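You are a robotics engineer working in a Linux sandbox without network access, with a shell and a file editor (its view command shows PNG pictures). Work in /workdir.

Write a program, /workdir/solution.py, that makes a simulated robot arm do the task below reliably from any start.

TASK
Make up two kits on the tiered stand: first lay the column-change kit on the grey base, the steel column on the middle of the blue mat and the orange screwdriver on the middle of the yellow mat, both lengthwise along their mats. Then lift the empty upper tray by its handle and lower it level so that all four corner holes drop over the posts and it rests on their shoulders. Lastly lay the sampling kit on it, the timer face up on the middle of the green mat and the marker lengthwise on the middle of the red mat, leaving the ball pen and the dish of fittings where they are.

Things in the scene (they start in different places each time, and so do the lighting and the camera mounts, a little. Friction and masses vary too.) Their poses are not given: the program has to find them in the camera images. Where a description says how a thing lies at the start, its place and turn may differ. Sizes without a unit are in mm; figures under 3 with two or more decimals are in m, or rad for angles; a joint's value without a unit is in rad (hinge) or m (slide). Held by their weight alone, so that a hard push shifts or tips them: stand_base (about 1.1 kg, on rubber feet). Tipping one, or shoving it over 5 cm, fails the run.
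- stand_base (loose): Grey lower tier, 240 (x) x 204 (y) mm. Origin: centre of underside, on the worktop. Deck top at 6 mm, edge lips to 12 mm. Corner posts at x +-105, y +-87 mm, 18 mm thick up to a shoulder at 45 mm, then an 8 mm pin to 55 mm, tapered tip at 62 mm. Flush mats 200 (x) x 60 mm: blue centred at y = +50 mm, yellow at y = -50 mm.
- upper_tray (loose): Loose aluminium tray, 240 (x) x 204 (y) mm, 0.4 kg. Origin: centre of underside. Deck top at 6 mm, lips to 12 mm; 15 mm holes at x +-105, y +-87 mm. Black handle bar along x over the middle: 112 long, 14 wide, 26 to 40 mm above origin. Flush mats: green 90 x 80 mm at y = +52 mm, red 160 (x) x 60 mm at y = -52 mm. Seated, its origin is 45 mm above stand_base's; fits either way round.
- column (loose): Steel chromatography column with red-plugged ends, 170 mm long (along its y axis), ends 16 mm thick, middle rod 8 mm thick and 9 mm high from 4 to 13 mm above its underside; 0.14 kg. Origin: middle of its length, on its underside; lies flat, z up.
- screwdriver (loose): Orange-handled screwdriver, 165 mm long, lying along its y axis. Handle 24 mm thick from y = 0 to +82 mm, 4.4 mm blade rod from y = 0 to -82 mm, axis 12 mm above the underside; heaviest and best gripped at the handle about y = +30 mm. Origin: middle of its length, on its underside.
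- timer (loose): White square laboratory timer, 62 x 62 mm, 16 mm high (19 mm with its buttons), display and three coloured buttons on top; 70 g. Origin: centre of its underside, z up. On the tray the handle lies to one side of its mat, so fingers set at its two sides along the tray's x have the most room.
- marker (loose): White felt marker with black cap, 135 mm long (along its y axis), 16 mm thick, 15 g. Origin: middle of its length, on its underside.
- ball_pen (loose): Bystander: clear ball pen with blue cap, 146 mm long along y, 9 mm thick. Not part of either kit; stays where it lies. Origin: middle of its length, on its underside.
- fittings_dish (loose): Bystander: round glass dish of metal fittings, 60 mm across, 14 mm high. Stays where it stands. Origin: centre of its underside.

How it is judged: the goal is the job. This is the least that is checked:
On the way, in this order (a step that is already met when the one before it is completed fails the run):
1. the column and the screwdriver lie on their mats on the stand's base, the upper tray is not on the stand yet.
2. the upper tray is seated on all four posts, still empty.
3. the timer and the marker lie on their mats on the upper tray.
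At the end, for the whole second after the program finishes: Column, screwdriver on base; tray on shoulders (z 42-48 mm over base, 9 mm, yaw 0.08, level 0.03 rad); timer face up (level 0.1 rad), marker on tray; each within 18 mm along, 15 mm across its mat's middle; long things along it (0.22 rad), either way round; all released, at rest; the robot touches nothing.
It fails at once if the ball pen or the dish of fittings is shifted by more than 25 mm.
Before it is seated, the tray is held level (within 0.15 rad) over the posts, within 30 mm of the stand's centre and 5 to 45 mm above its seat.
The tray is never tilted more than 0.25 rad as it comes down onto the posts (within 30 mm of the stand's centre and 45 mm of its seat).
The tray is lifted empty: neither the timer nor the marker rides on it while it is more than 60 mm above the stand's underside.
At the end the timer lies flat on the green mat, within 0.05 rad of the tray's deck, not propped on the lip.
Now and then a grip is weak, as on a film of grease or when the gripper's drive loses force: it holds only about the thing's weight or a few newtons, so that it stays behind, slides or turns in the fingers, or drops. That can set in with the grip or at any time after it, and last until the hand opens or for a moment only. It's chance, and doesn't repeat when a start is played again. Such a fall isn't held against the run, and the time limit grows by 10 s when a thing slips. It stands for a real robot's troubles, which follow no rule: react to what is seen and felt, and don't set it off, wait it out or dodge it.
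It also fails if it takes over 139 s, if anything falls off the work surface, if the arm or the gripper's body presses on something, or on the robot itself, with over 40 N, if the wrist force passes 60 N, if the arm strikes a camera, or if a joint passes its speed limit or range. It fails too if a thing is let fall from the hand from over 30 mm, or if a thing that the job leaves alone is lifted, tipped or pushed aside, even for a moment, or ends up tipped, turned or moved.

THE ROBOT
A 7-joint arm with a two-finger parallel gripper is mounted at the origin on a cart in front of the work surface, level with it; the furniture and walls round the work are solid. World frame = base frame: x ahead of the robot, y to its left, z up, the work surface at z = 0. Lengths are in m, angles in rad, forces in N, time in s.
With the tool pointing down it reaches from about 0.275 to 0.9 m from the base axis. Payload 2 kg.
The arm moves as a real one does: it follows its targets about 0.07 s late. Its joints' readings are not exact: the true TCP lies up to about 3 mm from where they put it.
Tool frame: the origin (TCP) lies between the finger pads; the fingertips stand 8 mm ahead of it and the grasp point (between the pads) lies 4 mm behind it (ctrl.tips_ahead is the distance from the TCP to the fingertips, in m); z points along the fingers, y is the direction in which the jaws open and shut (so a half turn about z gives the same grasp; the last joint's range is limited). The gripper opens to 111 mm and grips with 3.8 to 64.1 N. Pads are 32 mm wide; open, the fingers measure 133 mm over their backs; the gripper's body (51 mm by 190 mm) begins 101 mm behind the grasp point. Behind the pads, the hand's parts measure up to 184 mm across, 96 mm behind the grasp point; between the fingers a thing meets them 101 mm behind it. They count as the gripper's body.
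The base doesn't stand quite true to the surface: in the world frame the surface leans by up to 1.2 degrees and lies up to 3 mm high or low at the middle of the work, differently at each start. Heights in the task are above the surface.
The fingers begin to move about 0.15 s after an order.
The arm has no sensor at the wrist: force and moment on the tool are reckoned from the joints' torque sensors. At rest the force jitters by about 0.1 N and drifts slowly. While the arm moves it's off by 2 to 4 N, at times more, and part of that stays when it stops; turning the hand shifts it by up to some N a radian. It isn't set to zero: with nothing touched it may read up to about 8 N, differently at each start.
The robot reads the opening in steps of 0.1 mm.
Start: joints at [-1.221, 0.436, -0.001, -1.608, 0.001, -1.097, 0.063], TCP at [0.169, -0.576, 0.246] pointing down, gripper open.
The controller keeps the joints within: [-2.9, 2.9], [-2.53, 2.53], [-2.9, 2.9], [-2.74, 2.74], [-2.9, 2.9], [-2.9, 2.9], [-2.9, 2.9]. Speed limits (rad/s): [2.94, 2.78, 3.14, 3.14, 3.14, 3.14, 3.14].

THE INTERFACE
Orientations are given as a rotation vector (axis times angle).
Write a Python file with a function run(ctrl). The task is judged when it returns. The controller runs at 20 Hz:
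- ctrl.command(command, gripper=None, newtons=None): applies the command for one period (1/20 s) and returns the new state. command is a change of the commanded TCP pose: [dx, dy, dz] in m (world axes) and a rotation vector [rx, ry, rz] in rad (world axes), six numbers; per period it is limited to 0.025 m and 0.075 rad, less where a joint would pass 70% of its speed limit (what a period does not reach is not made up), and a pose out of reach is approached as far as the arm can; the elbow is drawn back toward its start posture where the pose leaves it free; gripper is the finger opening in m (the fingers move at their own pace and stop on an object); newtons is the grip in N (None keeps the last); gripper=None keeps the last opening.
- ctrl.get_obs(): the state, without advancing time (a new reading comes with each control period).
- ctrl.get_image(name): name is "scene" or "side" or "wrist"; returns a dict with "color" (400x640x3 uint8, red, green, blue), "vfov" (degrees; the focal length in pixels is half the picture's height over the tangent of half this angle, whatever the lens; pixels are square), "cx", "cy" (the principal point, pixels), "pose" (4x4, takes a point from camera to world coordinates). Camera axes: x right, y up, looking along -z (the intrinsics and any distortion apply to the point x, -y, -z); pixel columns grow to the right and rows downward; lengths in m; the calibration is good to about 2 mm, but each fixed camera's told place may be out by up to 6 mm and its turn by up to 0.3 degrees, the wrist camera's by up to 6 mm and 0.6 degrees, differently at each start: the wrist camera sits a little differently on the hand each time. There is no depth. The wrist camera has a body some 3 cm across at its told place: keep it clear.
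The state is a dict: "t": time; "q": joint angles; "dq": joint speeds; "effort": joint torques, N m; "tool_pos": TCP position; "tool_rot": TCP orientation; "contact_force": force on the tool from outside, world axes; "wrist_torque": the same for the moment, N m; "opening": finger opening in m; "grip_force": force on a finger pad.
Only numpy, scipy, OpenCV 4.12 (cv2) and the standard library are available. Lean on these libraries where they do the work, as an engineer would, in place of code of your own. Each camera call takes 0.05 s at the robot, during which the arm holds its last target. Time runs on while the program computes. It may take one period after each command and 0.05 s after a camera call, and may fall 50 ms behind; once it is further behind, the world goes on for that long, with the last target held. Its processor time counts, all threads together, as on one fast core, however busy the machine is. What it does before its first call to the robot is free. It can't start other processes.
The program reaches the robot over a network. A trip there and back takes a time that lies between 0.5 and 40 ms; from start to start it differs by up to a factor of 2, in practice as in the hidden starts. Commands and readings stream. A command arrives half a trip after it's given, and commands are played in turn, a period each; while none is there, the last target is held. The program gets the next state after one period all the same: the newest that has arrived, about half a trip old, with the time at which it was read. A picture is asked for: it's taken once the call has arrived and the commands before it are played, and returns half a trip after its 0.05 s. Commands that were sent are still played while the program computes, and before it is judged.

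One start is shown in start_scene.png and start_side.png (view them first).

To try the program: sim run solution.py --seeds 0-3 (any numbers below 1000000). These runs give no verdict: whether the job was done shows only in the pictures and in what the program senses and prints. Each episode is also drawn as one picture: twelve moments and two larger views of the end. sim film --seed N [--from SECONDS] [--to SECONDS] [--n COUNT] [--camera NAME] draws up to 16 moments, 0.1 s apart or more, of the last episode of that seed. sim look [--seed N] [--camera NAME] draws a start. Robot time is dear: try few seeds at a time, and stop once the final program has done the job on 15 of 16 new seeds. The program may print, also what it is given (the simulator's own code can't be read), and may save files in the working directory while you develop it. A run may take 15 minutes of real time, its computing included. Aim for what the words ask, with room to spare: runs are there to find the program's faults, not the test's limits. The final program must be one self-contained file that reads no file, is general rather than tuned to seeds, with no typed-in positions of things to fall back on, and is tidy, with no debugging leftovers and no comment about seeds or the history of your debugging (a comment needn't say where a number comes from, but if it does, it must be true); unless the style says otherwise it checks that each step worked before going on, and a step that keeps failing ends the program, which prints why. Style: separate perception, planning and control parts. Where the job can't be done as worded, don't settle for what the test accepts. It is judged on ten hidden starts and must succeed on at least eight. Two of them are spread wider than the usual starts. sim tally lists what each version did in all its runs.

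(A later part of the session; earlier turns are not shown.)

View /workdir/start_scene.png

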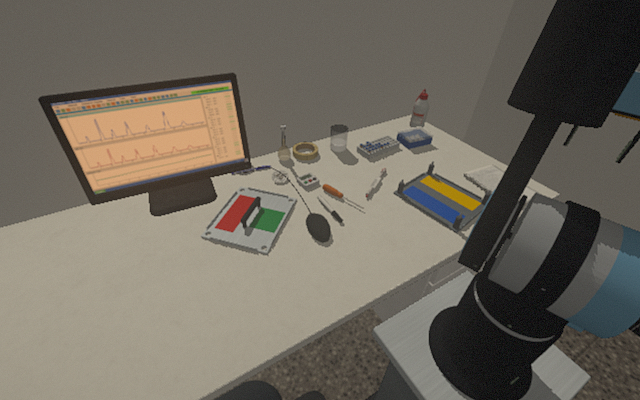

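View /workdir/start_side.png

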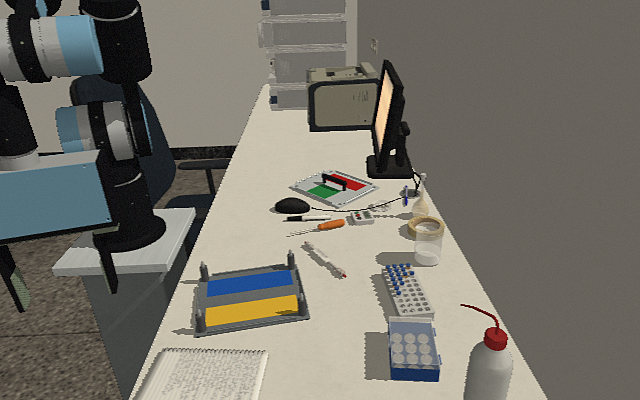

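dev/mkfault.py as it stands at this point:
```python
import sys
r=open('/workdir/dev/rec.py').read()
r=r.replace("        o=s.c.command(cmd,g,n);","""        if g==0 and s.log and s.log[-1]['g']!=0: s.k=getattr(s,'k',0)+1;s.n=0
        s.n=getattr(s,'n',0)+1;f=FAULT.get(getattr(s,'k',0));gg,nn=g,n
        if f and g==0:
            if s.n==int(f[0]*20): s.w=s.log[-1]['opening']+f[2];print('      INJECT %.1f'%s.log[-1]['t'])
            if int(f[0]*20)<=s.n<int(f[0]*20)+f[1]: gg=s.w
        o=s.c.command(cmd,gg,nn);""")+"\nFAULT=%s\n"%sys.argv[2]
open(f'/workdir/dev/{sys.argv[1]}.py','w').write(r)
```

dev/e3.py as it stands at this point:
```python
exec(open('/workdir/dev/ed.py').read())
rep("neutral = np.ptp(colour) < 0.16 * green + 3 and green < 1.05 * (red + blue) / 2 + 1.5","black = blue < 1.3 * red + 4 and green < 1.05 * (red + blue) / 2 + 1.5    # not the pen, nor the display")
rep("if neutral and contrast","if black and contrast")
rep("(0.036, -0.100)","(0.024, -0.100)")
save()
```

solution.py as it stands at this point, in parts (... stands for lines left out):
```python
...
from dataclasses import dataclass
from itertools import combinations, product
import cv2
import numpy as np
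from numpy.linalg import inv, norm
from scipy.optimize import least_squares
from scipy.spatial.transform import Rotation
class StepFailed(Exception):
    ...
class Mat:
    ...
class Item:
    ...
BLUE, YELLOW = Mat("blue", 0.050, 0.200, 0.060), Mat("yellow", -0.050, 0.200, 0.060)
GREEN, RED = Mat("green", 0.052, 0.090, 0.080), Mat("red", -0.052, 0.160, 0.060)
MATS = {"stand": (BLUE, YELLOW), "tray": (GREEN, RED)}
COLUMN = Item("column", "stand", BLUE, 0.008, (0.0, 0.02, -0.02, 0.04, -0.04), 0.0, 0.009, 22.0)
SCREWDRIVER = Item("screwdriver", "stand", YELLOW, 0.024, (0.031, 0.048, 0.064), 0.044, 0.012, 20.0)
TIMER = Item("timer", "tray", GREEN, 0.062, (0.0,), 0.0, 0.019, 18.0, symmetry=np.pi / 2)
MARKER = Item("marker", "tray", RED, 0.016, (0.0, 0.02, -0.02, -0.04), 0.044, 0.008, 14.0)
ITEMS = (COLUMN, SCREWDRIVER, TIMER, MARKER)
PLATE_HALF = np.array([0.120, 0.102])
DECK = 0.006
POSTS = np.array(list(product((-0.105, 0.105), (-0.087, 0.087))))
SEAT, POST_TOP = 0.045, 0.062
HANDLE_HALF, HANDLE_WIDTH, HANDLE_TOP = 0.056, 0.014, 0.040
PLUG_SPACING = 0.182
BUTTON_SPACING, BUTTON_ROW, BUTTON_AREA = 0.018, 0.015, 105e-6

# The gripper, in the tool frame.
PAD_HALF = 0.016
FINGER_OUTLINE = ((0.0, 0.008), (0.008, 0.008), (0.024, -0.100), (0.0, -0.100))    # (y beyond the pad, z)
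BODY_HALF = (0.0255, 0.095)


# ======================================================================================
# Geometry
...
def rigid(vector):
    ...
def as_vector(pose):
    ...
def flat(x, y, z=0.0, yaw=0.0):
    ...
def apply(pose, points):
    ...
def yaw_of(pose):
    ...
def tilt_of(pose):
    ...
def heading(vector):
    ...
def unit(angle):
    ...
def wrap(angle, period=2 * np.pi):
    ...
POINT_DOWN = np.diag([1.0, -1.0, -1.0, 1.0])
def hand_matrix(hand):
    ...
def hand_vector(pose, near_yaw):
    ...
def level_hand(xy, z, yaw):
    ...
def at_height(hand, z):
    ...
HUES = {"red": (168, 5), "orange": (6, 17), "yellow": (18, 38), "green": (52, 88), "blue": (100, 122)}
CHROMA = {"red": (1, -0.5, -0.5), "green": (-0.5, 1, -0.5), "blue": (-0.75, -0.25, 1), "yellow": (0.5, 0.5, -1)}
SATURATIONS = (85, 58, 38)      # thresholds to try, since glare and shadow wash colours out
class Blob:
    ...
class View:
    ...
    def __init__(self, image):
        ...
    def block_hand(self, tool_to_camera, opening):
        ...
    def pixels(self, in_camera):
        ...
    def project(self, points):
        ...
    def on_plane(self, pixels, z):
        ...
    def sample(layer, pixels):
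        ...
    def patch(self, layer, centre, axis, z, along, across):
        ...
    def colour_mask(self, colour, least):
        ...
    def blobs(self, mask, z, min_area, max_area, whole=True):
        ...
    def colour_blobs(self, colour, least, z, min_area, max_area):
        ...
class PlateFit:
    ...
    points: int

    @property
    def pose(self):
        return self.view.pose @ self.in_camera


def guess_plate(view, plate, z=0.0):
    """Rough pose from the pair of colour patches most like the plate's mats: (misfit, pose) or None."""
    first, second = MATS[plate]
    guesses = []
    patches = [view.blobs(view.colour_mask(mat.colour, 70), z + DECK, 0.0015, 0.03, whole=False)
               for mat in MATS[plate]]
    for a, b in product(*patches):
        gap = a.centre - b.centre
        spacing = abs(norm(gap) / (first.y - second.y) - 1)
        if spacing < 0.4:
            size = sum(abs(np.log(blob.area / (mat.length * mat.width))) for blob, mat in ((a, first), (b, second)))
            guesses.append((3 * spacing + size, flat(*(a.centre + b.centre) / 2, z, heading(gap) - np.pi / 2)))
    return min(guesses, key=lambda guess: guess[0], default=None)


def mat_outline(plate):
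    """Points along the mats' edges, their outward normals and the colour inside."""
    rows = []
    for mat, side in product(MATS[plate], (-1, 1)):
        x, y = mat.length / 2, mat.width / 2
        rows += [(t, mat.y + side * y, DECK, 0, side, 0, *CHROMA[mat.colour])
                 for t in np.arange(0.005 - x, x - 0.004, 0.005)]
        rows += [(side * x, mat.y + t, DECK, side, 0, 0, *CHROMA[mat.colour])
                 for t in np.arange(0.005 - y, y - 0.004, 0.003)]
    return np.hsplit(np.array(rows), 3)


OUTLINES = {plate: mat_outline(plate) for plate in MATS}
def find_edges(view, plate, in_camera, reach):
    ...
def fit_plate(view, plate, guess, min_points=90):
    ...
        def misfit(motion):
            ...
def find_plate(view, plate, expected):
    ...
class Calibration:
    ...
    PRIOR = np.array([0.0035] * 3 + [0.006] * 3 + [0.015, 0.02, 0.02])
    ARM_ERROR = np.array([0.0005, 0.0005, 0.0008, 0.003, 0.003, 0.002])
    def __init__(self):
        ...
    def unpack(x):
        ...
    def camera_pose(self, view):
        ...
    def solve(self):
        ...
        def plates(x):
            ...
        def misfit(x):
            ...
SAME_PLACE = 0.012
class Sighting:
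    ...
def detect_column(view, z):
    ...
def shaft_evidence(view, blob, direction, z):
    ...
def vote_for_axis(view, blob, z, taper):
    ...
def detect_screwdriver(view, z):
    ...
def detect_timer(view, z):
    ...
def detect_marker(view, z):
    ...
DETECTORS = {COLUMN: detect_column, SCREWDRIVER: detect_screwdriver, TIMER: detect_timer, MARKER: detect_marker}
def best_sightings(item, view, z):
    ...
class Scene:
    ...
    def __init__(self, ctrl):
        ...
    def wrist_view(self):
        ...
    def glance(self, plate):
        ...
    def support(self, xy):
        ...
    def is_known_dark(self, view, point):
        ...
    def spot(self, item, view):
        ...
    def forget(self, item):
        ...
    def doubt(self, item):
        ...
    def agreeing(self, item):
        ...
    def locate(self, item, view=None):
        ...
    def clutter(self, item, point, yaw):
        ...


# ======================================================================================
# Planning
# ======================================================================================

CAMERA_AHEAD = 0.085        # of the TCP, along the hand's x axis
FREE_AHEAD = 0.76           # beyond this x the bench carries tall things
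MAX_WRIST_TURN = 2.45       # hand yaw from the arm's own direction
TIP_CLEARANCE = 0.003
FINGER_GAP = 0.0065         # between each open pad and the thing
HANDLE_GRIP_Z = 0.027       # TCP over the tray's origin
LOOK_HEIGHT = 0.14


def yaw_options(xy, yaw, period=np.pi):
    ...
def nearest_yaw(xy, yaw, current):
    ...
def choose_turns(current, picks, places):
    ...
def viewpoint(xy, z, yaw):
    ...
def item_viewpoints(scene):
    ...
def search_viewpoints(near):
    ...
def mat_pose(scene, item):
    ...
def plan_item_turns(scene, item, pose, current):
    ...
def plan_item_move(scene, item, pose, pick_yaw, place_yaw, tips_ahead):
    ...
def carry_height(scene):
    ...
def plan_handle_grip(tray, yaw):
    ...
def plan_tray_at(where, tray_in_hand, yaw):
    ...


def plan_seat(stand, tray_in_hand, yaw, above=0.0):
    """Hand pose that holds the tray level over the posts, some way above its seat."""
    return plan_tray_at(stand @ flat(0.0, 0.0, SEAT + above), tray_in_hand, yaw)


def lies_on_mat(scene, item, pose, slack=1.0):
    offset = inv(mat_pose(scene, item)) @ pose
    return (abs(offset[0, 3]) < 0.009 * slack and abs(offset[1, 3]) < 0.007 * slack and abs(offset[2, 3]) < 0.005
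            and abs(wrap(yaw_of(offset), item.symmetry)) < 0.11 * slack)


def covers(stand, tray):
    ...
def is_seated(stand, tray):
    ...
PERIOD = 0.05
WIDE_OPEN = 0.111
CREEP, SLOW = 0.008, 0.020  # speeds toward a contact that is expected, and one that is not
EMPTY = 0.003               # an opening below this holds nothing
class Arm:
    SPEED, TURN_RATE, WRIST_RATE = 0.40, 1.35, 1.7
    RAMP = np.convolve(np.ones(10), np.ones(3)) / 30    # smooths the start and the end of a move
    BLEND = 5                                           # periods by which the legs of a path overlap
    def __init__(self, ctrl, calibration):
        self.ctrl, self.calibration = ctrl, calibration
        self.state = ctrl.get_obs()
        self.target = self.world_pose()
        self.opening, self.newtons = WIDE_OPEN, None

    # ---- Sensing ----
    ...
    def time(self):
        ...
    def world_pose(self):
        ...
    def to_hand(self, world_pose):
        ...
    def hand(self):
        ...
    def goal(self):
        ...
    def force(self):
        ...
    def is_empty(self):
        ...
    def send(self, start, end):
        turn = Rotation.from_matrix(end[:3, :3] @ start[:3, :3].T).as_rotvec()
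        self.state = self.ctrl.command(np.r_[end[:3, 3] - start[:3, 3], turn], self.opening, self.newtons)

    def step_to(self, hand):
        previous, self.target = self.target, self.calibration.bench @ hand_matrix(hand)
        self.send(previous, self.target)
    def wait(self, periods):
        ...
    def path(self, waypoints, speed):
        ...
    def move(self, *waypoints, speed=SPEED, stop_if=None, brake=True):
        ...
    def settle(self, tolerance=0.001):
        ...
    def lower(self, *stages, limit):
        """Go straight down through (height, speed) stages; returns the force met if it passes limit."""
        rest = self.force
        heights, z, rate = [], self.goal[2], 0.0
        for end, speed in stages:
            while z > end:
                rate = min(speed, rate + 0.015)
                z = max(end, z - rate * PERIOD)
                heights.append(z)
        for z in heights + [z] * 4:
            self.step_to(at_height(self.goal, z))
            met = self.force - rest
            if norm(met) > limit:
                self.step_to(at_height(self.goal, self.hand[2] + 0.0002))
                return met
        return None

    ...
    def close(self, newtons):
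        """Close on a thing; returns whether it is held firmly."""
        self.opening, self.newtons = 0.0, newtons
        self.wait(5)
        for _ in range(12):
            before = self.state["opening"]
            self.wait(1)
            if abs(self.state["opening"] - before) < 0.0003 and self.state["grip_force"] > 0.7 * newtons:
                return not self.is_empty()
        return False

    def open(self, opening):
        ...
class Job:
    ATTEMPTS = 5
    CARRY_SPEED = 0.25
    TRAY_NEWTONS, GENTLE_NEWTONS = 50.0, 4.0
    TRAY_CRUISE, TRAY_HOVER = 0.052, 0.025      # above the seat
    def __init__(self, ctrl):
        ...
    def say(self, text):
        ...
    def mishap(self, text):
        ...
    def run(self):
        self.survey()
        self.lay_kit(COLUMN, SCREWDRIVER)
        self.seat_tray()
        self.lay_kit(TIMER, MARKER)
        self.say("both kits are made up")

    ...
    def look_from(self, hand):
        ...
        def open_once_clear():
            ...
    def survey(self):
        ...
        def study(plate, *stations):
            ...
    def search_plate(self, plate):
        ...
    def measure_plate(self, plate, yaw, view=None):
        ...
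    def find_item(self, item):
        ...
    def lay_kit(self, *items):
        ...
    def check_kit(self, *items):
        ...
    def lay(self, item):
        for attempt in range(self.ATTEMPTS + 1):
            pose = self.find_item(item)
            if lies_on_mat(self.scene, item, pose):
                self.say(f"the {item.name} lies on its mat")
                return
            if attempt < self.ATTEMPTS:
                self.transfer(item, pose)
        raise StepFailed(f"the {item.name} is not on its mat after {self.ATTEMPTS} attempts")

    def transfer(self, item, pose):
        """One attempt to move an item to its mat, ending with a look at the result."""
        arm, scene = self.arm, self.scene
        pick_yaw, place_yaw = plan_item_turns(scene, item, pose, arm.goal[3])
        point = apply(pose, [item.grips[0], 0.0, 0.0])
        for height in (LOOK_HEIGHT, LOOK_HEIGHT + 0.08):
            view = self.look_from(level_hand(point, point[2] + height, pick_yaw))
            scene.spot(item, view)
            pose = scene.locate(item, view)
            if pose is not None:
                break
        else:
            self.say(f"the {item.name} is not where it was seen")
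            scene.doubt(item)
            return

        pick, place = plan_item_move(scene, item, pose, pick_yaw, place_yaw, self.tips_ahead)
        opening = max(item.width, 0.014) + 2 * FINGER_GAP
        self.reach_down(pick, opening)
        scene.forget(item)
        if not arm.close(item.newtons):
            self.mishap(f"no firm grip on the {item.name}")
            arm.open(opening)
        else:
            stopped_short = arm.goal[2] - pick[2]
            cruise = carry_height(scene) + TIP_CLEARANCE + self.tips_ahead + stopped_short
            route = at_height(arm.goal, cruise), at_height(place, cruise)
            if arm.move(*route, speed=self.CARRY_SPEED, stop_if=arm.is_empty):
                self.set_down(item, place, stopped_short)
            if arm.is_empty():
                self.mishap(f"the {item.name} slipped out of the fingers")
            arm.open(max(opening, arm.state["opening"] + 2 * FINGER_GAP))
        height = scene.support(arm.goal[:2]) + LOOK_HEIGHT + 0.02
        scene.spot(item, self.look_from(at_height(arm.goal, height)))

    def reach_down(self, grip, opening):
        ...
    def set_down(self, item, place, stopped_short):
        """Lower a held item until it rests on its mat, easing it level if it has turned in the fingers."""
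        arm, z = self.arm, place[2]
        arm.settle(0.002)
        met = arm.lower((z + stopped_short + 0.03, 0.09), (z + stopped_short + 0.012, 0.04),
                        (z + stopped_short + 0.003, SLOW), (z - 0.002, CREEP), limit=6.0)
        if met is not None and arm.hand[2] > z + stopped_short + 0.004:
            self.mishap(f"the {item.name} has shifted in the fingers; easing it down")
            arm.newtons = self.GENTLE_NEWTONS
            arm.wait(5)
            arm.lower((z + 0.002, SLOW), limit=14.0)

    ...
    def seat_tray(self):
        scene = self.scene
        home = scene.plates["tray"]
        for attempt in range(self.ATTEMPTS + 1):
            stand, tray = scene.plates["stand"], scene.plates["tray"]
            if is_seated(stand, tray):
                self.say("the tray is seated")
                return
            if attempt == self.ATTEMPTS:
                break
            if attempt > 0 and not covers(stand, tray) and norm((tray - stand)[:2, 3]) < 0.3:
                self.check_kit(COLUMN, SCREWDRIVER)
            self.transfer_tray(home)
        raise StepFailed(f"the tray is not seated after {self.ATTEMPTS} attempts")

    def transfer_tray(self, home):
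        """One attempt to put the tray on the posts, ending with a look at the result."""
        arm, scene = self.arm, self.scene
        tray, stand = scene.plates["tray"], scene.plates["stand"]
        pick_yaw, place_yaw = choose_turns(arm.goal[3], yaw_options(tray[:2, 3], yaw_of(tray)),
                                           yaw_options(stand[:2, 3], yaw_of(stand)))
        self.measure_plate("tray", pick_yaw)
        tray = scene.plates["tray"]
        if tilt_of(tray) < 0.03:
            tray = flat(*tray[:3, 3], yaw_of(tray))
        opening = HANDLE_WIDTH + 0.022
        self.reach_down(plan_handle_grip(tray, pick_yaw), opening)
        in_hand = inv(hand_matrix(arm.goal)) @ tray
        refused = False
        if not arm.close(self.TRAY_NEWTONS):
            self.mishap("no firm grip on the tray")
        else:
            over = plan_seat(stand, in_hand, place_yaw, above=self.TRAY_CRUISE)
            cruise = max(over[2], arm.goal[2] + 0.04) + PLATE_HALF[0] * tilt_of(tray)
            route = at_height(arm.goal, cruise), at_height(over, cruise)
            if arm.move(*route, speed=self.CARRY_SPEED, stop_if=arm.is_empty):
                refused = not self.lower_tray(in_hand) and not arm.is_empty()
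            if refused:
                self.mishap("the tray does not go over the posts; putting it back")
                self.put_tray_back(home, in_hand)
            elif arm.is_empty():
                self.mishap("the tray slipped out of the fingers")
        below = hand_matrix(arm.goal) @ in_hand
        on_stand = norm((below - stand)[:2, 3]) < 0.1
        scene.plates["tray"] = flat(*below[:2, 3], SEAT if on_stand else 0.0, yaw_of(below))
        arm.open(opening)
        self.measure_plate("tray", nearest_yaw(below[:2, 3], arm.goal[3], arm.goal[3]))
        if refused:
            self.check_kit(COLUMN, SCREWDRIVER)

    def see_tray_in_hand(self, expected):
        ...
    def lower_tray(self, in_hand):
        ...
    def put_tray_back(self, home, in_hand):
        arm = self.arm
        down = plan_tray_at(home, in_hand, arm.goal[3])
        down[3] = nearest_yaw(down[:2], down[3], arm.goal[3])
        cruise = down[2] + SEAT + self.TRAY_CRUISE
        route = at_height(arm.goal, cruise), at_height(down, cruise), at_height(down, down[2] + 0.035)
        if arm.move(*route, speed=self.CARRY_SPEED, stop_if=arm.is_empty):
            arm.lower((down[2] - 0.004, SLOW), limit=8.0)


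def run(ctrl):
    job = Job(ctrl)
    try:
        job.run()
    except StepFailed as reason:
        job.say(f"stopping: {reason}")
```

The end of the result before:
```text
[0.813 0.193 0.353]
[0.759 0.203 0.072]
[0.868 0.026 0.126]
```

```bash
cd /workdir; cat > dev/e4.py <<'E'
exec(open('/workdir/dev/ed.py').read())
block('def guess_plate','def mat_outline','''def guess_plate(view, plate, z=0.0):
    """Rough pose from the pair of colour patches most like the plate's mats: (misfit, pose) or None."""
    first, second = MATS[plate]
    patches = [[blob for least in (120, 70)
                for blob in view.blobs(view.colour_mask(mat.colour, least), z + DECK, 0.0015, 0.03, whole=False)]
               for mat in MATS[plate]]
    guesses = []
    for a, b in product(*patches):
        gap, middle = a.centre - b.centre, (a.centre + b.centre) / 2
        spacing = abs(norm(gap) / (first.y - second.y) - 1)
        if spacing < 0.4 and middle[0] < FREE_AHEAD - 0.06 and 0.25 < norm(middle) < 0.85:
            size = sum(abs(np.log(blob.area / (mat.length * mat.width))) for blob, mat in ((a, first), (b, second)))
            guesses.append((3 * spacing + size, flat(*middle, z, heading(gap) - np.pi / 2)))
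    return min(guesses, key=lambda guess: guess[0], default=None)


''')
rep("FREE_AHEAD = 0.76           # beyond this x the bench carries tall things\n","")
rep("\n# The gripper, in the tool frame.","FREE_AHEAD = 0.76       # beyond this x the bench carries tall things, such as the monitor\n\n# The gripper, in the tool frame.")
rep('''def lies_on_mat''','''def plan_tray_route(start, end, height):
    """Up, then across with the tray drawn back far enough to turn clear of the tall things."""
    start, end = at_height(start, height), at_height(end, height)
    limit = FREE_AHEAD - norm(PLATE_HALF) - 0.03
    return start, *(np.r_[min(hand[0], limit), hand[1:]] for hand in (start, end)), end


def lies_on_mat''')
rep('''            route = at_height(arm.goal, cruise), at_height(over, cruise)
            if arm.move(*route, speed''','''            if arm.move(*plan_tray_route(arm.goal, over, cruise), speed''')
rep("route = at_height(arm.goal, cruise), at_height(down, cruise), at_height(down, down[2] + 0.035)","route = *plan_tray_route(arm.goal, down, cruise), at_height(down, down[2] + 0.035)")
rep('''        self.opening, self.newtons = WIDE_OPEN, None
''','''        self.opening, self.newtons = WIDE_OPEN, None
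        self.last_held = self.goal      # where the pads last felt something
''')
rep('''self.opening, self.newtons)

''','''self.opening, self.newtons)
        if self.state["grip_force"] > 0.5 and not self.is_empty():
            self.last_held = self.hand

''')
rep('''returns the force met if it passes limit."""''','''returns the force met if it passes limit.

        The descent also ends if the fingers have shut on nothing.
        """''')
rep('''            met = self.force - rest
            if norm(met) > limit:''','''            met = self.force - rest
            if self.is_empty():
                break
            if norm(met) > limit:''')
rep('''        height = scene.support(arm.goal[:2]) + LOOK_HEIGHT + 0.02
        scene.spot(item, self.look_from(at_height(arm.goal, height)))''','''        left_at = arm.last_held
        height = scene.support(left_at[:2]) + LOOK_HEIGHT + 0.02
        scene.spot(item, self.look_from(level_hand(left_at, height, left_at[3])))''')
rep("below = hand_matrix(arm.goal) @ in_hand","below = hand_matrix(arm.last_held) @ in_hand")
rep('''        self.say("both kits''','''        if not is_seated(self.scene.plates["stand"], self.scene.plates["tray"]):
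            raise StepFailed("the tray is no longer seated")
        self.say("both kits''')
rep('''                self.say(f"the {item.name} lies on its mat")''','''                off = norm((pose - mat_pose(self.scene, item))[:2, 3])
                self.say(f"the {item.name} lies on its mat, {1e3 * off:.0f} mm from the middle")''')
rep('''                self.say("the tray is seated")''','''                self.say(f"the tray is seated, {1e3 * (tray - stand)[2, 3]:.0f} mm above the base")''')
rep('''        self.opening, self.newtons = 0.0, newtons
''','''        self.opening, self.newtons, self.last_held = 0.0, newtons, self.goal
''')
save()
E
python3 dev/e4.py; OMP_NUM_THREADS=1 python3 dev/stress.py $(ls data/r*.pkl | grep -v -E "97970|71280|94062") | tail -8
python3 dev/mkfault.py fd "{}"; python3 - <<'E'
r=open('/workdir/dev/fd.py').read()
r=r.replace("    try: job.run()","""    st=job.seat_tray
    def bad(): job.scene.plates['stand']=job.scene.plates['stand']@S.flat(.008,.009);st()
    job.seat_tray=bad
    try: job.run()""")
open('/workdir/dev/fd.py','w').write(r)
E
python3 dev/mkfault.py fe "{3:(3.0,6,.012),5:(2.7,6,.012)}"
sim run dev/fd.py --seeds 23; sim run dev/fe.py --seeds 24
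```

```text
blur {'column': 39, 'marker': 40, 'marker_false': 1, 'plate': 28, 'screwdriver': 33, 'timer': 55}
data/r80039.pkl haze 8 screwdriver flip 0.05370141687136426
data/r84344.pkl none 5 marker false [0.442 0.137] 0.22
data/r84344.pkl warm 5 marker false [0.442 0.135] 0.25
data/r84344.pkl cool 9 marker false [0.463 0.199] 0.16
data/r84344.pkl bright 5 marker false [0.442 0.136] 0.26
data/r84344.pkl blur 5 marker false [0.443 0.136] 0.22
data/r86779.pkl warm 3 marker false [ 0.75 -0.29] 0.15
seed 23: ran (111.22 s, 0.21 s of it while the program computed)
  peaks (forces smoothed over 0.04 s; joint_speed as a share of its limit): {'wrist_N': 12.49, 'joint_speed': 0.53}
  printed:
          cal 4 [-0.4  0.6  0.4  7.1 -4.9 -1.4] [ 4.9 -7.3 -5.4]
      10.8 s  surveyed the bench
          pick [672.9  24.7  11. ] yaw 0.78 -> -0.14 grip -0 clutter 0.33 2 2
          met 16.5 [-0.6  0.7  6.9] left 4.3
          cal 4 [-0.4 -0.7  4.8  7.  -5.  -1.4] [ 0.5 -7.2 -5. ]
          met 22.0 [-1.8  0.6 12.7] left 0.6
      23.7 s  the column lies on its mat, 0 mm from the middle
          pick [682.3 -86.   11. ] yaw 0.82 -> -0.14 grip 31 clutter 0.23 2 2
          met 34.1 [-2.4  0.7 11.7] left 0.9
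      35.8 s  the screwdriver lies on its mat, 0 mm from the middle
          off column [-0.1  0.7  0. ] -0.003
          off screwdriver [0.3 1.2 0. ] 0.002
          inhand [-0.8 -0.7 -0.   7.6 -5.9 -3.1]
          inhand [-0.  -0.  -0.1  0.6 -0.6 -0. ]
          met 49.8 [-3.   0.1 12.9] left 19.2
      49.8 s  the tray caught on the posts
          inhand [ 0.1  0.1 -0.   3.  -3.6  0. ]
          met 51.6 [-3.2  0.1 13.1] left 19.2
      51.6 s  the tray caught on the posts
          inhand [ 0.  -0.   0.  -0.1 -1.4 -0.1]
          met 53.4 [-1.5  0.9 13.4] left 19.2
      53.4 s  the tray caught on the posts
      54.0 s  the tray does not go over the posts; putting it back
          met 60.3 [-1.4  1.1 14.5] left 3.5
          off column [-0.2  0.8  0. ] -0.003
          off screwdriver [0.1 1.1 0. ] 0.003
          inhand [ -0.3  -0.7  -7.1  10.  -11.9  -2.5]
          inhand [ 0.  -0.  -0.   0.4 -0.5  0.1]
          met 79.9 [-3.7 -0.9 13. ] left 2.6
          seat [ 0.8  1.6 43.7] 0.001 0.013
      81.7 s  the tray is seated, 44 mm above the base
          pick [449.5  -2.8  11. ] yaw 1.28 -> 1.43 grip 0 clutter 0.00 4 4
      95.2 s  the timer lies on its mat, 1 mm from the middle
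          pick [ 523.8 -131.7   11. ] yaw -0.95 -> -0.14 grip 0 clutter 0.19 5 6
          met 107.2 [-1.   1.1  7. ] left 2.1
     108.9 s  the marker lies on its mat, 1 mm from the middle
          off timer [ 0.7 -0.9 -0. ] -0.003
          off marker [-0.5  1.  -0. ] 0.038
          seat [ 0.9  1.6 43.8] 0.001 0.011
     109.8 s  both kits are made up
    rec r88217
seed 23 drawn, picture: /workdir/pics/film_16_23.png
1 run
seed 24: ran (89.13 s, 0.25 s of it while the program computed)
  peaks (forces smoothed over 0.04 s; joint_speed as a share of its limit): {'wrist_N': 23.08, 'joint_speed': 0.48}
  printed:
          cal 4 [ 2.6  3.1  0.6 -7.4  4.7  1. ] [-3.5 15.4 -4. ]
      10.9 s  surveyed the bench
          pick [ 656.3 -133.9   11. ] yaw -0.92 -> 0.02 grip -0 clutter 0.00 2 2
          met 17.0 [-2.2  0.2 10.4] left 11.0
          cal 4 [ 2.6  3.6 -1.2 -7.3  4.7  1. ] [-1.7 15.3 -4.3]
      24.0 s  the column lies on its mat, 2 mm from the middle
          pick [661.1  37.2  11. ] yaw 0.91 -> 0.02 grip 31 clutter 0.00 2 2
          met 34.6 [-0.3  1.2  7. ] left -0.2
      36.3 s  the screwdriver lies on its mat, 1 mm from the middle
          off column [0.9 0.6 0. ] 0.007
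          off screwdriver [0.3 1.3 0. ] 0.008
          INJECT 45.6
      46.4 s  the tray slipped out of the fingers
          inhand [ 0.4 -0.4  0.3 -0.8 -0.2  3. ]
          inhand [ 0.   0.1 -0.  -1.  -0.5  0.3]
          met 60.7 [-2.6  2.9 25.3] left 2.6
          seat [ 0.4  1.3 44. ] 0.002 0.013
      62.4 s  the tray is seated, 44 mm above the base
          pick [576.4  49.1  11. ] yaw 1.06 -> 1.59 grip -0 clutter 0.00 4 4
          INJECT 71.2
      72.0 s  the timer slipped out of the fingers
      73.9 s  the timer lies on its mat, 6 mm from the middle
          pick [472.9   3.4  11. ] yaw -0.11 -> 0.02 grip 0 clutter 0.00 5 5
          met 85.1 [ 0.1 -0.1 14.4] left 2.4
      86.8 s  the marker lies on its mat, 1 mm from the middle
          off timer [-0.7  4.8 -0. ] 0.017
          off marker [ 1.7  2.  -0. ] -0.007
          seat [ 0.4  1.3 44.1] 0.002 0.01
      87.7 s  both kits are made up
    rec r88415
seed 24 drawn, picture: /workdir/pics/film_17_24.png
1 run
```

```bash
cd /workdir; sed -i 's/(z - 0.002, CREEP), limit=6.0)/(z - 0.004, CREEP), limit=6.0)/' solution.py; awk 'length>120{print FILENAME": "FNR": "length}' solution.py; python3 -m pyflakes solution.py 2>&1 | head; sed -n '425,$p' solution.py | head -c 29000
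```

```text


def detect_screwdriver(view, z):
    """The orange handle, which narrows toward the blade."""
    for least in SATURATIONS:
        mask = cv2.morphologyEx(view.colour_mask("orange", least), cv2.MORPH_OPEN, np.ones((3, 3)))
        for handle in view.blobs(mask, z, 1100e-6, 2300e-6):
            if 0.074 < handle.length < 0.094 and 0.018 < handle.width < 0.031:
                vote = vote_for_axis(view, handle, z, taper=-0.017)
                quality = least / SATURATIONS[0] / (1 + abs(handle.length - 0.083) / 0.01)
                yield Sighting(handle.centre, np.copysign(1, vote) * handle.axis, abs(vote), quality, view)


def detect_timer(view, z):
    """The green button and the red one beside it."""
    buttons = [[blob for least in SATURATIONS for blob in view.colour_blobs(colour, least, z, 45e-6, 190e-6)
                if blob.length < 0.017] for colour in ("green", "red")]
    for green, red in product(*buttons):
        step = red.centre - green.centre
        if abs(norm(step) - BUTTON_SPACING) < 0.003:
            axis = step / norm(step)
            quality = 1 / (1 + sum(abs(blob.area / BUTTON_AREA - 1) for blob in (green, red)))
            yield Sighting(red.centre + BUTTON_ROW * np.array([-axis[1], axis[0]]), axis, 1.0, quality, view)


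def detect_marker(view, z):
    """The black, tapering cap."""
    value = cv2.morphologyEx(view.value, cv2.MORPH_CLOSE, cv2.getStructuringElement(cv2.MORPH_ELLIPSE, (5, 5)))
    for threshold in np.geomspace(28, 130, 11):
        for cap in view.blobs(value < threshold, z, 400e-6, 760e-6):
            girth = cap.area / cap.length
            if not (0.038 < cap.length < 0.053 and cap.width < 0.019 and 0.010 < girth < 0.015):
                continue
            patch = view.patch(view.rgb, cap.centre, cap.axis, z, np.linspace(-0.015, 0.015, 21),
                               np.array([-0.012, -0.002, 0.002, 0.012])).mean(0)
            red, green, blue = colour = patch[1:3].mean(0)
            contrast = 1 - colour.max() / patch[[0, 3]].max(1).min()
            black = blue < 1.3 * red + 4 and green < 1.05 * (red + blue) / 2 + 1.5    # not the pen, nor the display
            vote = vote_for_axis(view, cap, z, taper=0.02)
            if black and contrast > 0.25 and cap.skew * np.sign(vote) > 0.004 and abs(vote) > 0.5:
                misfit = abs(cap.length - 0.0455) / 0.012 + abs(girth - 0.0125) / 0.004
                quality = contrast * abs(vote) / (1 + misfit)
                yield Sighting(cap.centre, np.sign(vote) * cap.axis, abs(vote), quality, view)


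DETECTORS = {COLUMN: detect_column, SCREWDRIVER: detect_screwdriver, TIMER: detect_timer, MARKER: detect_marker}


def best_sightings(item, view, z):
    """An item's sightings at a height in one view, keeping only the best at each place."""
    kept = []
    for sighting in sorted(DETECTORS[item](view, z), key=lambda s: -s.quality):
        if all(norm(sighting.feature - other.feature) > SAME_PLACE for other in kept):
            kept.append(sighting)
    return kept


class Scene:
    """What is known of where things are."""

    def __init__(self, ctrl):
        self.ctrl = ctrl
        self.calibration = Calibration()
        self.plates = {}
        self.sightings = {item: [] for item in ITEMS}

    def wrist_view(self):
        view = View(self.ctrl.get_image("wrist"))
        view.pose = self.calibration.camera_pose(view)
        state = self.ctrl.get_obs()
        tool = rigid(np.r_[state["tool_pos"], state["tool_rot"]])
        view.block_hand(inv(view.told @ self.calibration.mount) @ tool, state["opening"])
        return view

    def glance(self, plate):
        """Rough pose of a plate from the fixed cameras, or None."""
        guesses = [guess_plate(View(self.ctrl.get_image(name)), plate) for name in ("scene", "side")]
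        return min(filter(None, guesses), key=lambda guess: guess[0], default=(None, None))[1]

    def support(self, xy):
        """Height of the highest deck under a point, or of the bench."""
        heights = [0.0]
        for pose in self.plates.values():
            local = apply(inv(pose), [*xy, pose[2, 3]])[:2]
            if np.all(abs(local) < PLATE_HALF):
                heights.append(apply(pose, [*local, DECK])[2])
        return max(heights)

    def is_known_dark(self, view, point):
        """Whether a point, as seen in this view, falls on a post, the tray's handle or the timer."""
        posts = [(*post, z) for post in POSTS for z in np.linspace(DECK, POST_TOP, 6)]
        handle = [(x, 0.0, 0.033) for x in np.linspace(-HANDLE_HALF, HANDLE_HALF, 12)]
        parts = [apply(self.plates["stand"], posts), apply(self.plates["tray"], handle)]
        timer = self.locate(TIMER)
        if timer is not None:
            parts.append(apply(timer, list(product((-0.015, 0.0, 0.015), (-0.015, 0.0, 0.015), (0.016,)))))
        return norm(view.on_plane(view.project(np.vstack(parts)), point[2]) - point[:2], axis=1).min() < 0.010

    def spot(self, item, view):
        """Note the sightings of an item in a view, on the bench, the base or the raised tray."""
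        tray_deck = self.plates["tray"][2, 3] + DECK
        for level in (0.0, tray_deck) if tray_deck > 0.02 else (0.0,):
            for sighting in best_sightings(item, view, level + item.feature_z):
                support = self.support(sighting.feature)
                if abs(support - level) > 0.022:
                    continue
                ray = view.project([*sighting.feature, level + item.feature_z])
                sighting.feature = view.on_plane(ray[None], support + item.feature_z)[0]
                if item is MARKER and self.is_known_dark(view, [*sighting.feature, support + item.feature_z]):
                    continue
                self.sightings[item].append(sighting)

    def forget(self, item):
        self.sightings[item] = []

    def doubt(self, item):
        """Drop the sightings that an item's present pose rests on."""
        wrong = self.agreeing(item)
        self.sightings[item] = [s for s in self.sightings[item] if s not in wrong]

    def agreeing(self, item):
        """The best supported group of sightings of an item, oldest first."""
        groups = [[b for b in self.sightings[item] if norm(a.feature - b.feature) < SAME_PLACE]
                  for a in self.sightings[item]]
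        return max(groups, key=lambda group: sum(s.quality for s in group), default=[])

    def locate(self, item, view=None):
        """An item's pose from its newest sighting (which must be in view, if given), or None."""
        group = self.agreeing(item)
        if not group or view not in (None, group[-1].view):
            return None
        newest = group[-1]
        vote = sum(s.sureness * s.axis @ newest.axis for s in group)
        axis = -newest.axis if vote < 0 else newest.axis
        middle = newest.feature - item.feature_at * axis
        return flat(*middle, self.support(middle + item.grips[0] * axis), heading(axis))

    def clutter(self, item, point, yaw):
        """Share of the ground beside an item, where the fingers would go, that is dark or shows edges.

        Each side is judged by the view in which it looks clearest, since the arm's shadows move.
        """
        shares = []
        beside = max(item.width, 0.016) / 2 + np.arange(0.008, 0.024, 0.0015)
        across = np.arange(-0.018, 0.019, 0.0015)
        for view in (sighting.view for sighting in self.agreeing(item)):
            sides = [view.patch(view.value, point[:2], unit(yaw + turn), point[2] + 0.005, beside, across)
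                     for turn in (np.pi / 2, -np.pi / 2)]
            shares.append([np.mean(~(np.hypot(*np.gradient(side)) < 5) | (side < 50)) for side in sides])
        return np.min(shares, axis=0).max()


# ======================================================================================
# Planning
# ======================================================================================

CAMERA_AHEAD = 0.085        # of the TCP, along the hand's x axis
MAX_WRIST_TURN = 2.45       # hand yaw from the arm's own direction
TIP_CLEARANCE = 0.003
FINGER_GAP = 0.0065         # between each open pad and the thing
HANDLE_GRIP_Z = 0.027       # TCP over the tray's origin
LOOK_HEIGHT = 0.14


def yaw_options(xy, yaw, period=np.pi):
    """The hand yaws equivalent to yaw that the wrist can take at xy, each with a cost."""
    bearing = heading(xy)
    options = []
    for k in range(round(2 * np.pi / period)):
        turn = wrap(yaw + k * period - bearing)
        if abs(turn) < MAX_WRIST_TURN:
            option = bearing + turn
            front = xy[0] + max(CAMERA_AHEAD * np.cos(option) + 0.02, BODY_HALF[1] * abs(np.sin(option)))
            options.append((option, 2 * max(0.0, abs(turn) - 1.7) + 25 * max(0.0, front - FREE_AHEAD)))
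    return options


def nearest_yaw(xy, yaw, current):
    return min(yaw_options(xy, yaw), key=lambda option: abs(option[0] - current) + option[1])[0]


def choose_turns(current, picks, places):
    """The pick and place yaws that take the least turning and the least risk."""
    pick, place = min(product(picks, places),
                      key=lambda p: 0.5 * abs(p[0][0] - current) + abs(p[1][0] - p[0][0]) + p[0][1] + p[1][1])
    return pick[0], place[0]


def viewpoint(xy, z, yaw):
    """A hand pose whose camera sees xy clear of the fingers."""
    spot = np.asarray(xy) - 0.035 * unit(yaw)
    return level_hand(spot * np.clip(norm(spot), 0.33, 0.80) / norm(spot), z, yaw)


def item_viewpoints(scene):
    """Views of the bench between the stand and the tray, near and far."""
    y = np.mean([pose[1, 3] for pose in scene.plates.values()])
    return [level_hand((x, y), 0.29, 0.0) for x in (0.44, 0.64)]


def search_viewpoints(near):
    """Views that cover the bench within reach, in a short tour that starts near a point."""
    left = [level_hand((x, y), 0.30, 0.0) for x, y in product((0.38, 0.50, 0.62), (-0.32, 0.0, 0.28))]
    tour = []
    while left:
        tour.append(left.pop(int(np.argmin([norm(hand[:2] - near) for hand in left]))))
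        near = tour[-1][:2]
    return tour


def mat_pose(scene, item):
    return scene.plates[item.plate] @ flat(0.0, item.mat.y, DECK)


def plan_item_turns(scene, item, pose, current):
    """Hand yaws for picking an item up and for laying it on its mat."""
    mat, point = mat_pose(scene, item), apply(pose, [item.grips[0], 0.0, 0.0])
    picks = yaw_options(point[:2], yaw_of(pose), item.symmetry)
    place_yaw = yaw_of(mat)
    if item is TIMER:
        picks = [(yaw, cost + 10 * scene.clutter(item, point, yaw)) for yaw, cost in picks]
        place_yaw += np.pi / 2      # keeps the fingers away from the handle
    return choose_turns(current, picks, yaw_options(mat[:2, 3], place_yaw))


def plan_item_move(scene, item, pose, pick_yaw, place_yaw, tips_ahead):
    """Hand poses for gripping an item where the fingers have room, and for setting it down."""
    pick_yaw += wrap(yaw_of(pose) - pick_yaw, item.symmetry)
    grip = min(item.grips, key=lambda x: (max(0.25, scene.clutter(item, apply(pose, [x, 0.0, 0.0]), pick_yaw))
                                          + 4 * abs(x - item.grips[0])))
    height = TIP_CLEARANCE + tips_ahead
    point = apply(pose, [grip, 0.0, 0.0])
    pick = level_hand(point, scene.support(point[:2]) + height, pick_yaw)
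    mat = mat_pose(scene, item)
    point = mat[:2, 3] + grip * unit(yaw_of(pose) + place_yaw - pick_yaw)
    return pick, level_hand(point, mat[2, 3] + height, place_yaw)


def carry_height(scene):
    """Height at which a carried thing's underside clears the posts and the tray's handle."""
    return max(POST_TOP, scene.plates["tray"][2, 3] + HANDLE_TOP) + 0.026


def plan_handle_grip(tray, yaw):
    """Hand pose on the middle of the handle, square to the tray."""
    turn = np.pi if abs(wrap(yaw_of(tray) - yaw)) > np.pi / 2 else 0.0
    return hand_vector(tray @ flat(0.0, 0.0, HANDLE_GRIP_Z, turn) @ POINT_DOWN, yaw)


def plan_tray_at(where, tray_in_hand, yaw):
    """Hand pose that holds the tray at a pose, whichever way round is nearer to yaw."""
    hands = [hand_vector(where @ flat(0.0, 0.0, 0.0, turn) @ inv(tray_in_hand), yaw) for turn in (0.0, np.pi)]
    return min(hands, key=lambda hand: abs(hand[3] - yaw))


def plan_seat(stand, tray_in_hand, yaw, above=0.0):
    """Hand pose that holds the tray level over the posts, some way above its seat."""
    return plan_tray_at(stand @ flat(0.0, 0.0, SEAT + above), tray_in_hand, yaw)


def plan_tray_route(start, end, height):
    """Up, then across with the tray drawn back far enough to turn clear of the tall things."""
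    start, end = at_height(start, height), at_height(end, height)
    limit = FREE_AHEAD - norm(PLATE_HALF) - 0.03
    return start, *(np.r_[min(hand[0], limit), hand[1:]] for hand in (start, end)), end


def lies_on_mat(scene, item, pose, slack=1.0):
    offset = inv(mat_pose(scene, item)) @ pose
    return (abs(offset[0, 3]) < 0.009 * slack and abs(offset[1, 3]) < 0.007 * slack and abs(offset[2, 3]) < 0.005
            and abs(wrap(yaw_of(offset), item.symmetry)) < 0.11 * slack)


def covers(stand, tray):
    """Whether the tray may hide a part of the stand."""
    return np.all(abs((inv(stand) @ tray)[:2, 3]) < 2 * PLATE_HALF)


def is_seated(stand, tray):
    offset = inv(stand) @ tray
    return (norm(offset[:2, 3]) < 0.007 and abs(offset[2, 3] - SEAT) < 0.0035
            and abs(wrap(yaw_of(offset), np.pi)) < 0.06 and tilt_of(offset) < 0.03)


# ======================================================================================
# Control
# ======================================================================================

PERIOD = 0.05
WIDE_OPEN = 0.111
CREEP, SLOW = 0.008, 0.020  # speeds toward a contact that is expected, and one that is not
EMPTY = 0.003               # an opening below this holds nothing


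class Arm:
    SPEED, TURN_RATE, WRIST_RATE = 0.40, 1.35, 1.7
    RAMP = np.convolve(np.ones(10), np.ones(3)) / 30    # smooths the start and the end of a move
    BLEND = 5                                           # periods by which the legs of a path overlap

    def __init__(self, ctrl, calibration):
        self.ctrl, self.calibration = ctrl, calibration
        self.state = ctrl.get_obs()
        self.target = self.world_pose()
        self.opening, self.newtons = WIDE_OPEN, None
        self.last_held = self.goal      # where the pads last felt something

    # ---- Sensing ----

    @property
    def time(self):
        return self.state["t"]

    def world_pose(self):
        return rigid(np.r_[self.state["tool_pos"], self.state["tool_rot"]])

    def to_hand(self, world_pose):
        return hand_vector(inv(self.calibration.bench) @ world_pose, heading(world_pose[:2, 3]))

    @property
    def hand(self):
        return self.to_hand(self.world_pose())

    @property
    def goal(self):
        return self.to_hand(self.target)

    @property
    def force(self):
        return np.asarray(self.state["contact_force"])

    def is_empty(self):
        return self.state["opening"] < EMPTY

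    # ---- Motion ----

    def send(self, start, end):
        turn = Rotation.from_matrix(end[:3, :3] @ start[:3, :3].T).as_rotvec()
        self.state = self.ctrl.command(np.r_[end[:3, 3] - start[:3, 3], turn], self.opening, self.newtons)
        if self.state["grip_force"] > 0.5 and not self.is_empty():
            self.last_held = self.hand

    def step_to(self, hand):
        previous, self.target = self.target, self.calibration.bench @ hand_matrix(hand)
        self.send(previous, self.target)

    def wait(self, periods):
        for _ in range(periods):
            self.send(self.target, self.target)

    def path(self, waypoints, speed):
        """Hand poses, one per period, along straight legs with rounded corners."""
        start = here = self.goal
        steps = np.zeros((0, 6))
        for there in waypoints:
            leg = there - here
            if abs(leg).max() < 1e-4:
                continue
            wrist_turn = leg[3] - wrap(heading(there) - heading(here))
            seconds = max(norm(leg[:3]) / speed, norm(leg[3:]) / self.TURN_RATE, abs(wrist_turn) / self.WRIST_RATE)
            count = int(np.ceil(seconds / PERIOD))
            new = np.outer(np.convolve(np.ones(count) / count, self.RAMP), leg)
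            overlap = min(self.BLEND, len(steps))
            new[:overlap] += steps[len(steps) - overlap:]
            steps = np.vstack([steps[:len(steps) - overlap], new])
            here = there
        return start + np.cumsum(steps, axis=0)

    def move(self, *waypoints, speed=SPEED, stop_if=None, brake=True):
        """Follow a path; returns False if stop_if came true on the way, having braked or stopped dead."""
        for hand in self.path(waypoints, speed):
            step = hand - self.goal
            self.step_to(hand)
            if stop_if and stop_if():
                for share in (0.75, 0.5, 0.25) if brake else (-2.0,):
                    self.step_to(self.goal + share * step)
                return False
        return True

    def settle(self, tolerance=0.001):
        """Wait for the arm to arrive, and make up any motion that it has missed."""
        for period in range(10):
            before = self.hand
            self.wait(1)
            if norm((self.hand - before)[:3]) < 0.0004 and norm((self.hand - self.goal)[:3]) < tolerance:
                return
        error = self.goal - self.hand
        if norm(error[:3]) > 0.002 or norm(error[3:]) > 0.01:
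            goal, self.target = self.goal, self.world_pose()
            self.move(goal)
            self.wait(3)

    def lower(self, *stages, limit):
        """Go straight down through (height, speed) stages; returns the force met if it passes limit.

        The descent also ends if the fingers have shut on nothing.
        """
        rest = self.force
        heights, z, rate = [], self.goal[2], 0.0
        for end, speed in stages:
            while z > end:
                rate = min(speed, rate + 0.015)
                z = max(end, z - rate * PERIOD)
                heights.append(z)
        for z in heights + [z] * 4:
            self.step_to(at_height(self.goal, z))
            met = self.force - rest
            if self.is_empty():
                break
            if norm(met) > limit:
                self.step_to(at_height(self.goal, self.hand[2] + 0.0002))
                return met
        return None

    # ---- Gripper ----

    def close(self, newtons):
        """Close on a thing; returns whether it is held firmly."""
        self.opening, self.newtons, self.last_held = 0.0, newtons, self.goal
        self.wait(5)
        for _ in range(12):
            before = self.state["opening"]
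            self.wait(1)
            if abs(self.state["opening"] - before) < 0.0003 and self.state["grip_force"] > 0.7 * newtons:
                return not self.is_empty()
        return False

    def open(self, opening):
        self.opening = min(opening, WIDE_OPEN)
        for _ in range(15):
            self.wait(1)
            if self.state["opening"] > self.opening - 0.003:
                return


# ======================================================================================
# The job
# ======================================================================================

class Job:
    ATTEMPTS = 5
    CARRY_SPEED = 0.25
    TRAY_NEWTONS, GENTLE_NEWTONS = 50.0, 4.0
    TRAY_CRUISE, TRAY_HOVER = 0.052, 0.025      # above the seat

    def __init__(self, ctrl):
        self.scene = Scene(ctrl)
        self.arm = Arm(ctrl, self.scene.calibration)
        self.tips_ahead = ctrl.tips_ahead
        self.disturbed = False      # once something has slipped, things may lie against each other

    def say(self, text):
        print(f"{self.arm.time:6.1f} s  {text}")

    def mishap(self, text):
        self.disturbed = True
        self.say(text)

    def run(self):
        self.survey()
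        self.lay_kit(COLUMN, SCREWDRIVER)
        self.seat_tray()
        self.lay_kit(TIMER, MARKER)
        if not is_seated(self.scene.plates["stand"], self.scene.plates["tray"]):
            raise StepFailed("the tray is no longer seated")
        self.say("both kits are made up")

    # ---- Looking ----

    def look_from(self, hand):
        """Take the empty hand to a viewpoint, over everything on the bench, and take a picture."""
        arm, waypoints = self.arm, [hand]
        if arm.goal[2] < 0.11 and norm((hand - arm.goal)[:4]) > 0.002:
            waypoints.insert(0, at_height(arm.goal, max(0.12, min(hand[2], 0.15))))
        start = arm.goal[2]

        def open_once_clear():
            if arm.hand[2] > min(start + 0.06, 0.11):
                arm.opening = WIDE_OPEN

        arm.move(*waypoints, stop_if=open_once_clear)
        arm.settle(0.002)
        return self.scene.wrist_view()

    def survey(self):
        """Find everything, and calibrate on views of each plate from two sides."""
        scene, views = self.scene, []
        for plate in MATS:
            scene.plates[plate] = scene.glance(plate)
            if scene.plates[plate] is None:
                scene.plates[plate] = self.search_plate(plate)

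        def study(plate, *stations):
            for z, yaw in stations:
                views.append(self.look_from(viewpoint(scene.plates[plate][:2, 3], z, yaw)))
                fit = find_plate(views[-1], plate, scene.plates[plate])
                if fit:
                    scene.calibration.fits.append(fit)
                    scene.plates[plate] = fit.pose

        near, far = sorted(MATS, key=lambda plate: norm(scene.plates[plate][:2, 3] - self.arm.hand[:2]))
        study(near, (0.27, -1.5), (0.19, 0.0))
        views += [self.look_from(hand) for hand in item_viewpoints(scene)]
        study(far, (0.27, 0.0), (0.20, 1.3))
        for plate in MATS:
            if all(fit.plate != plate for fit in scene.calibration.fits):
                scene.plates[plate] = self.search_plate(plate)
                study(plate, (0.27, 0.0), (0.22, 1.0))
            if all(fit.plate != plate for fit in scene.calibration.fits):
                raise StepFailed(f"the {plate}'s mats cannot be measured")

        scene.plates = scene.calibration.solve()
        for view in views:
            view.pose = scene.calibration.camera_pose(view)
            for item in ITEMS:
                scene.spot(item, view)
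        self.say("surveyed the bench")

    def search_plate(self, plate):
        for hand in search_viewpoints(self.arm.hand[:2]):
            guess = guess_plate(self.look_from(hand), plate)
            if guess:
                return guess[1]
        raise StepFailed(f"the {plate} is nowhere to be seen")

    def measure_plate(self, plate, yaw, view=None):
        """Update a plate's pose from a close view, going to look for it if it is not where it was."""
        scene = self.scene
        for attempt in range(4):
            pose = scene.plates[plate]
            if view is None:
                view = self.look_from(viewpoint(pose[:2, 3], pose[2, 3] + 0.17 + 0.04 * attempt, yaw))
            fit = find_plate(view, plate, pose)
            if fit and fit.points >= (120 if attempt == 0 else 90):
                pose = fit.pose
                scene.plates[plate] = flat(*pose[:3, 3], yaw_of(pose)) if plate == "stand" else pose
                return view
            guess = guess_plate(view, plate, pose[2, 3])
            if fit or guess:
                scene.plates[plate] = fit.pose if fit else guess[1]
            elif attempt > 0:
                scene.plates[plate] = self.search_plate(plate)
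            view = None
        raise StepFailed(f"the {plate}'s mats cannot be measured")

    def find_item(self, item):
        """An item's pose; if it is not known, look round where the hand is and then everywhere."""
        here = self.arm.goal
        nearby = [level_hand(here, 0.26, here[3]), viewpoint(here[:2], 0.28, nearest_yaw(here[:2], here[3] + 1.2, 0.0))]
        for hand in nearby + search_viewpoints(here[:2]):
            if self.scene.locate(item) is not None:
                break
            self.scene.spot(item, self.look_from(hand))
        pose = self.scene.locate(item)
        if pose is None:
            raise StepFailed(f"the {item.name} is nowhere to be seen lying face up")
        return pose

    # ---- The small things ----

    def lay_kit(self, *items):
        for item in items:
            self.lay(item)
        self.check_kit(*items)

    def check_kit(self, *items):
        """Measure the items' plate afresh, and put right any item that is out of place on it."""
        scene, plate = self.scene, items[0].plate
        for _ in range(self.ATTEMPTS):
            pose = scene.plates[plate]
            view = self.measure_plate(plate, nearest_yaw(pose[:2, 3], yaw_of(pose), self.arm.goal[3]))
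            astray = []
            for item in items:
                scene.forget(item)
                scene.spot(item, view)
                if not lies_on_mat(scene, item, self.find_item(item), slack=1.3):
                    astray.append(item)
            if not astray:
                return
            for item in astray:
                self.lay(item)
        raise StepFailed(f"the kit on the {plate} does not stay in place")

    def lay(self, item):
        for attempt in range(self.ATTEMPTS + 1):
            pose = self.find_item(item)
            if lies_on_mat(self.scene, item, pose):
                off = norm((pose - mat_pose(self.scene, item))[:2, 3])
                self.say(f"the {item.name} lies on its mat, {1e3 * off:.0f} mm from the middle")
                return
            if attempt < self.ATTEMPTS:
                self.transfer(item, pose)
        raise StepFailed(f"the {item.name} is not on its mat after {self.ATTEMPTS} attempts")

    def transfer(self, item, pose):
        """One attempt to move an item to its mat, ending with a look at the result."""
        arm, scene = self.arm, self.scene
        pick_yaw, place_yaw = plan_item_turns(scene, item, pose, arm.goal[3])
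        point = apply(pose, [item.grips[0], 0.0, 0.0])
        for height in (LOOK_HEIGHT, LOOK_HEIGHT + 0.08):
            view = self.look_from(level_hand(point, point[2] + height, pick_yaw))
            scene.spot(item, view)
            pose = scene.locate(item, view)
            if pose is not None:
                break
        else:
            self.say(f"the {item.name} is not where it was seen")
            scene.doubt(item)
            return

        pick, place = plan_item_move(scene, item, pose, pick_yaw, place_yaw, self.tips_ahead)
        opening = max(item.width, 0.014) + 2 * FINGER_GAP
        self.reach_down(pick, opening)
        scene.forget(item)
        if not arm.close(item.newtons):
            self.mishap(f"no firm grip on the {item.name}")
            arm.open(opening)
        else:
            stopped_short = arm.goal[2] - pick[2]
            cruise = carry_height(scene) + TIP_CLEARANCE + self.tips_ahead + stopped_short
            route = at_height(arm.goal, cruise), at_height(place, cruise)
            if arm.move(*route, speed=self.CARRY_SPEED, stop_if=arm.is_empty):
                self.set_down(item, place, stopped_short)
            if arm.is_empty():
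                self.mishap(f"the {item.name} slipped out of the fingers")
            arm.open(max(opening, arm.state["opening"] + 2 * FINGER_GAP))
        left_at = arm.last_held
        height = scene.support(left_at[:2]) + LOOK_HEIGHT + 0.02
        scene.spot(item, self.look_from(level_hand(left_at, height, left_at[3])))

    def reach_down(self, grip, opening):
        """Lower the open fingers round a thing. The first time, feel for the bench's exact height."""
        arm, calibration = self.arm, self.scene.calibration
        arm.opening = opening
        arm.move(hand_vector(hand_matrix(grip) @ flat(0.0, 0.0, -0.06 if self.disturbed else -0.03), grip[3]))
        arm.settle()
        if not calibration.touches and self.scene.support(grip[:2]) == 0.0:
            if arm.lower((grip[2] + 0.005, SLOW), (grip[2] - 0.012, CREEP), limit=6.0) is None:
                raise StepFailed("the fingertips did not find the bench")
            if arm.hand[2] < grip[2] + 0.006:
                calibration.touches.append(apply(arm.world_pose(), [0.0, 0.0, self.tips_ahead]))
                calibration.solve()
                arm.step_to(grip)
                arm.wait(2)
        elif norm(grip[4:]) > 0.02:
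            rest = arm.force
            arm.move(grip, speed=SLOW, stop_if=lambda: norm(arm.force - rest) > 9.0, brake=False)
        elif arm.lower((grip[2], SLOW), limit=9.0) is not None:
            self.say("the fingers met something on the way down")
            arm.step_to(at_height(arm.goal, arm.hand[2] + 0.001))

    def set_down(self, item, place, stopped_short):
        """Lower a held item until it rests on it
```

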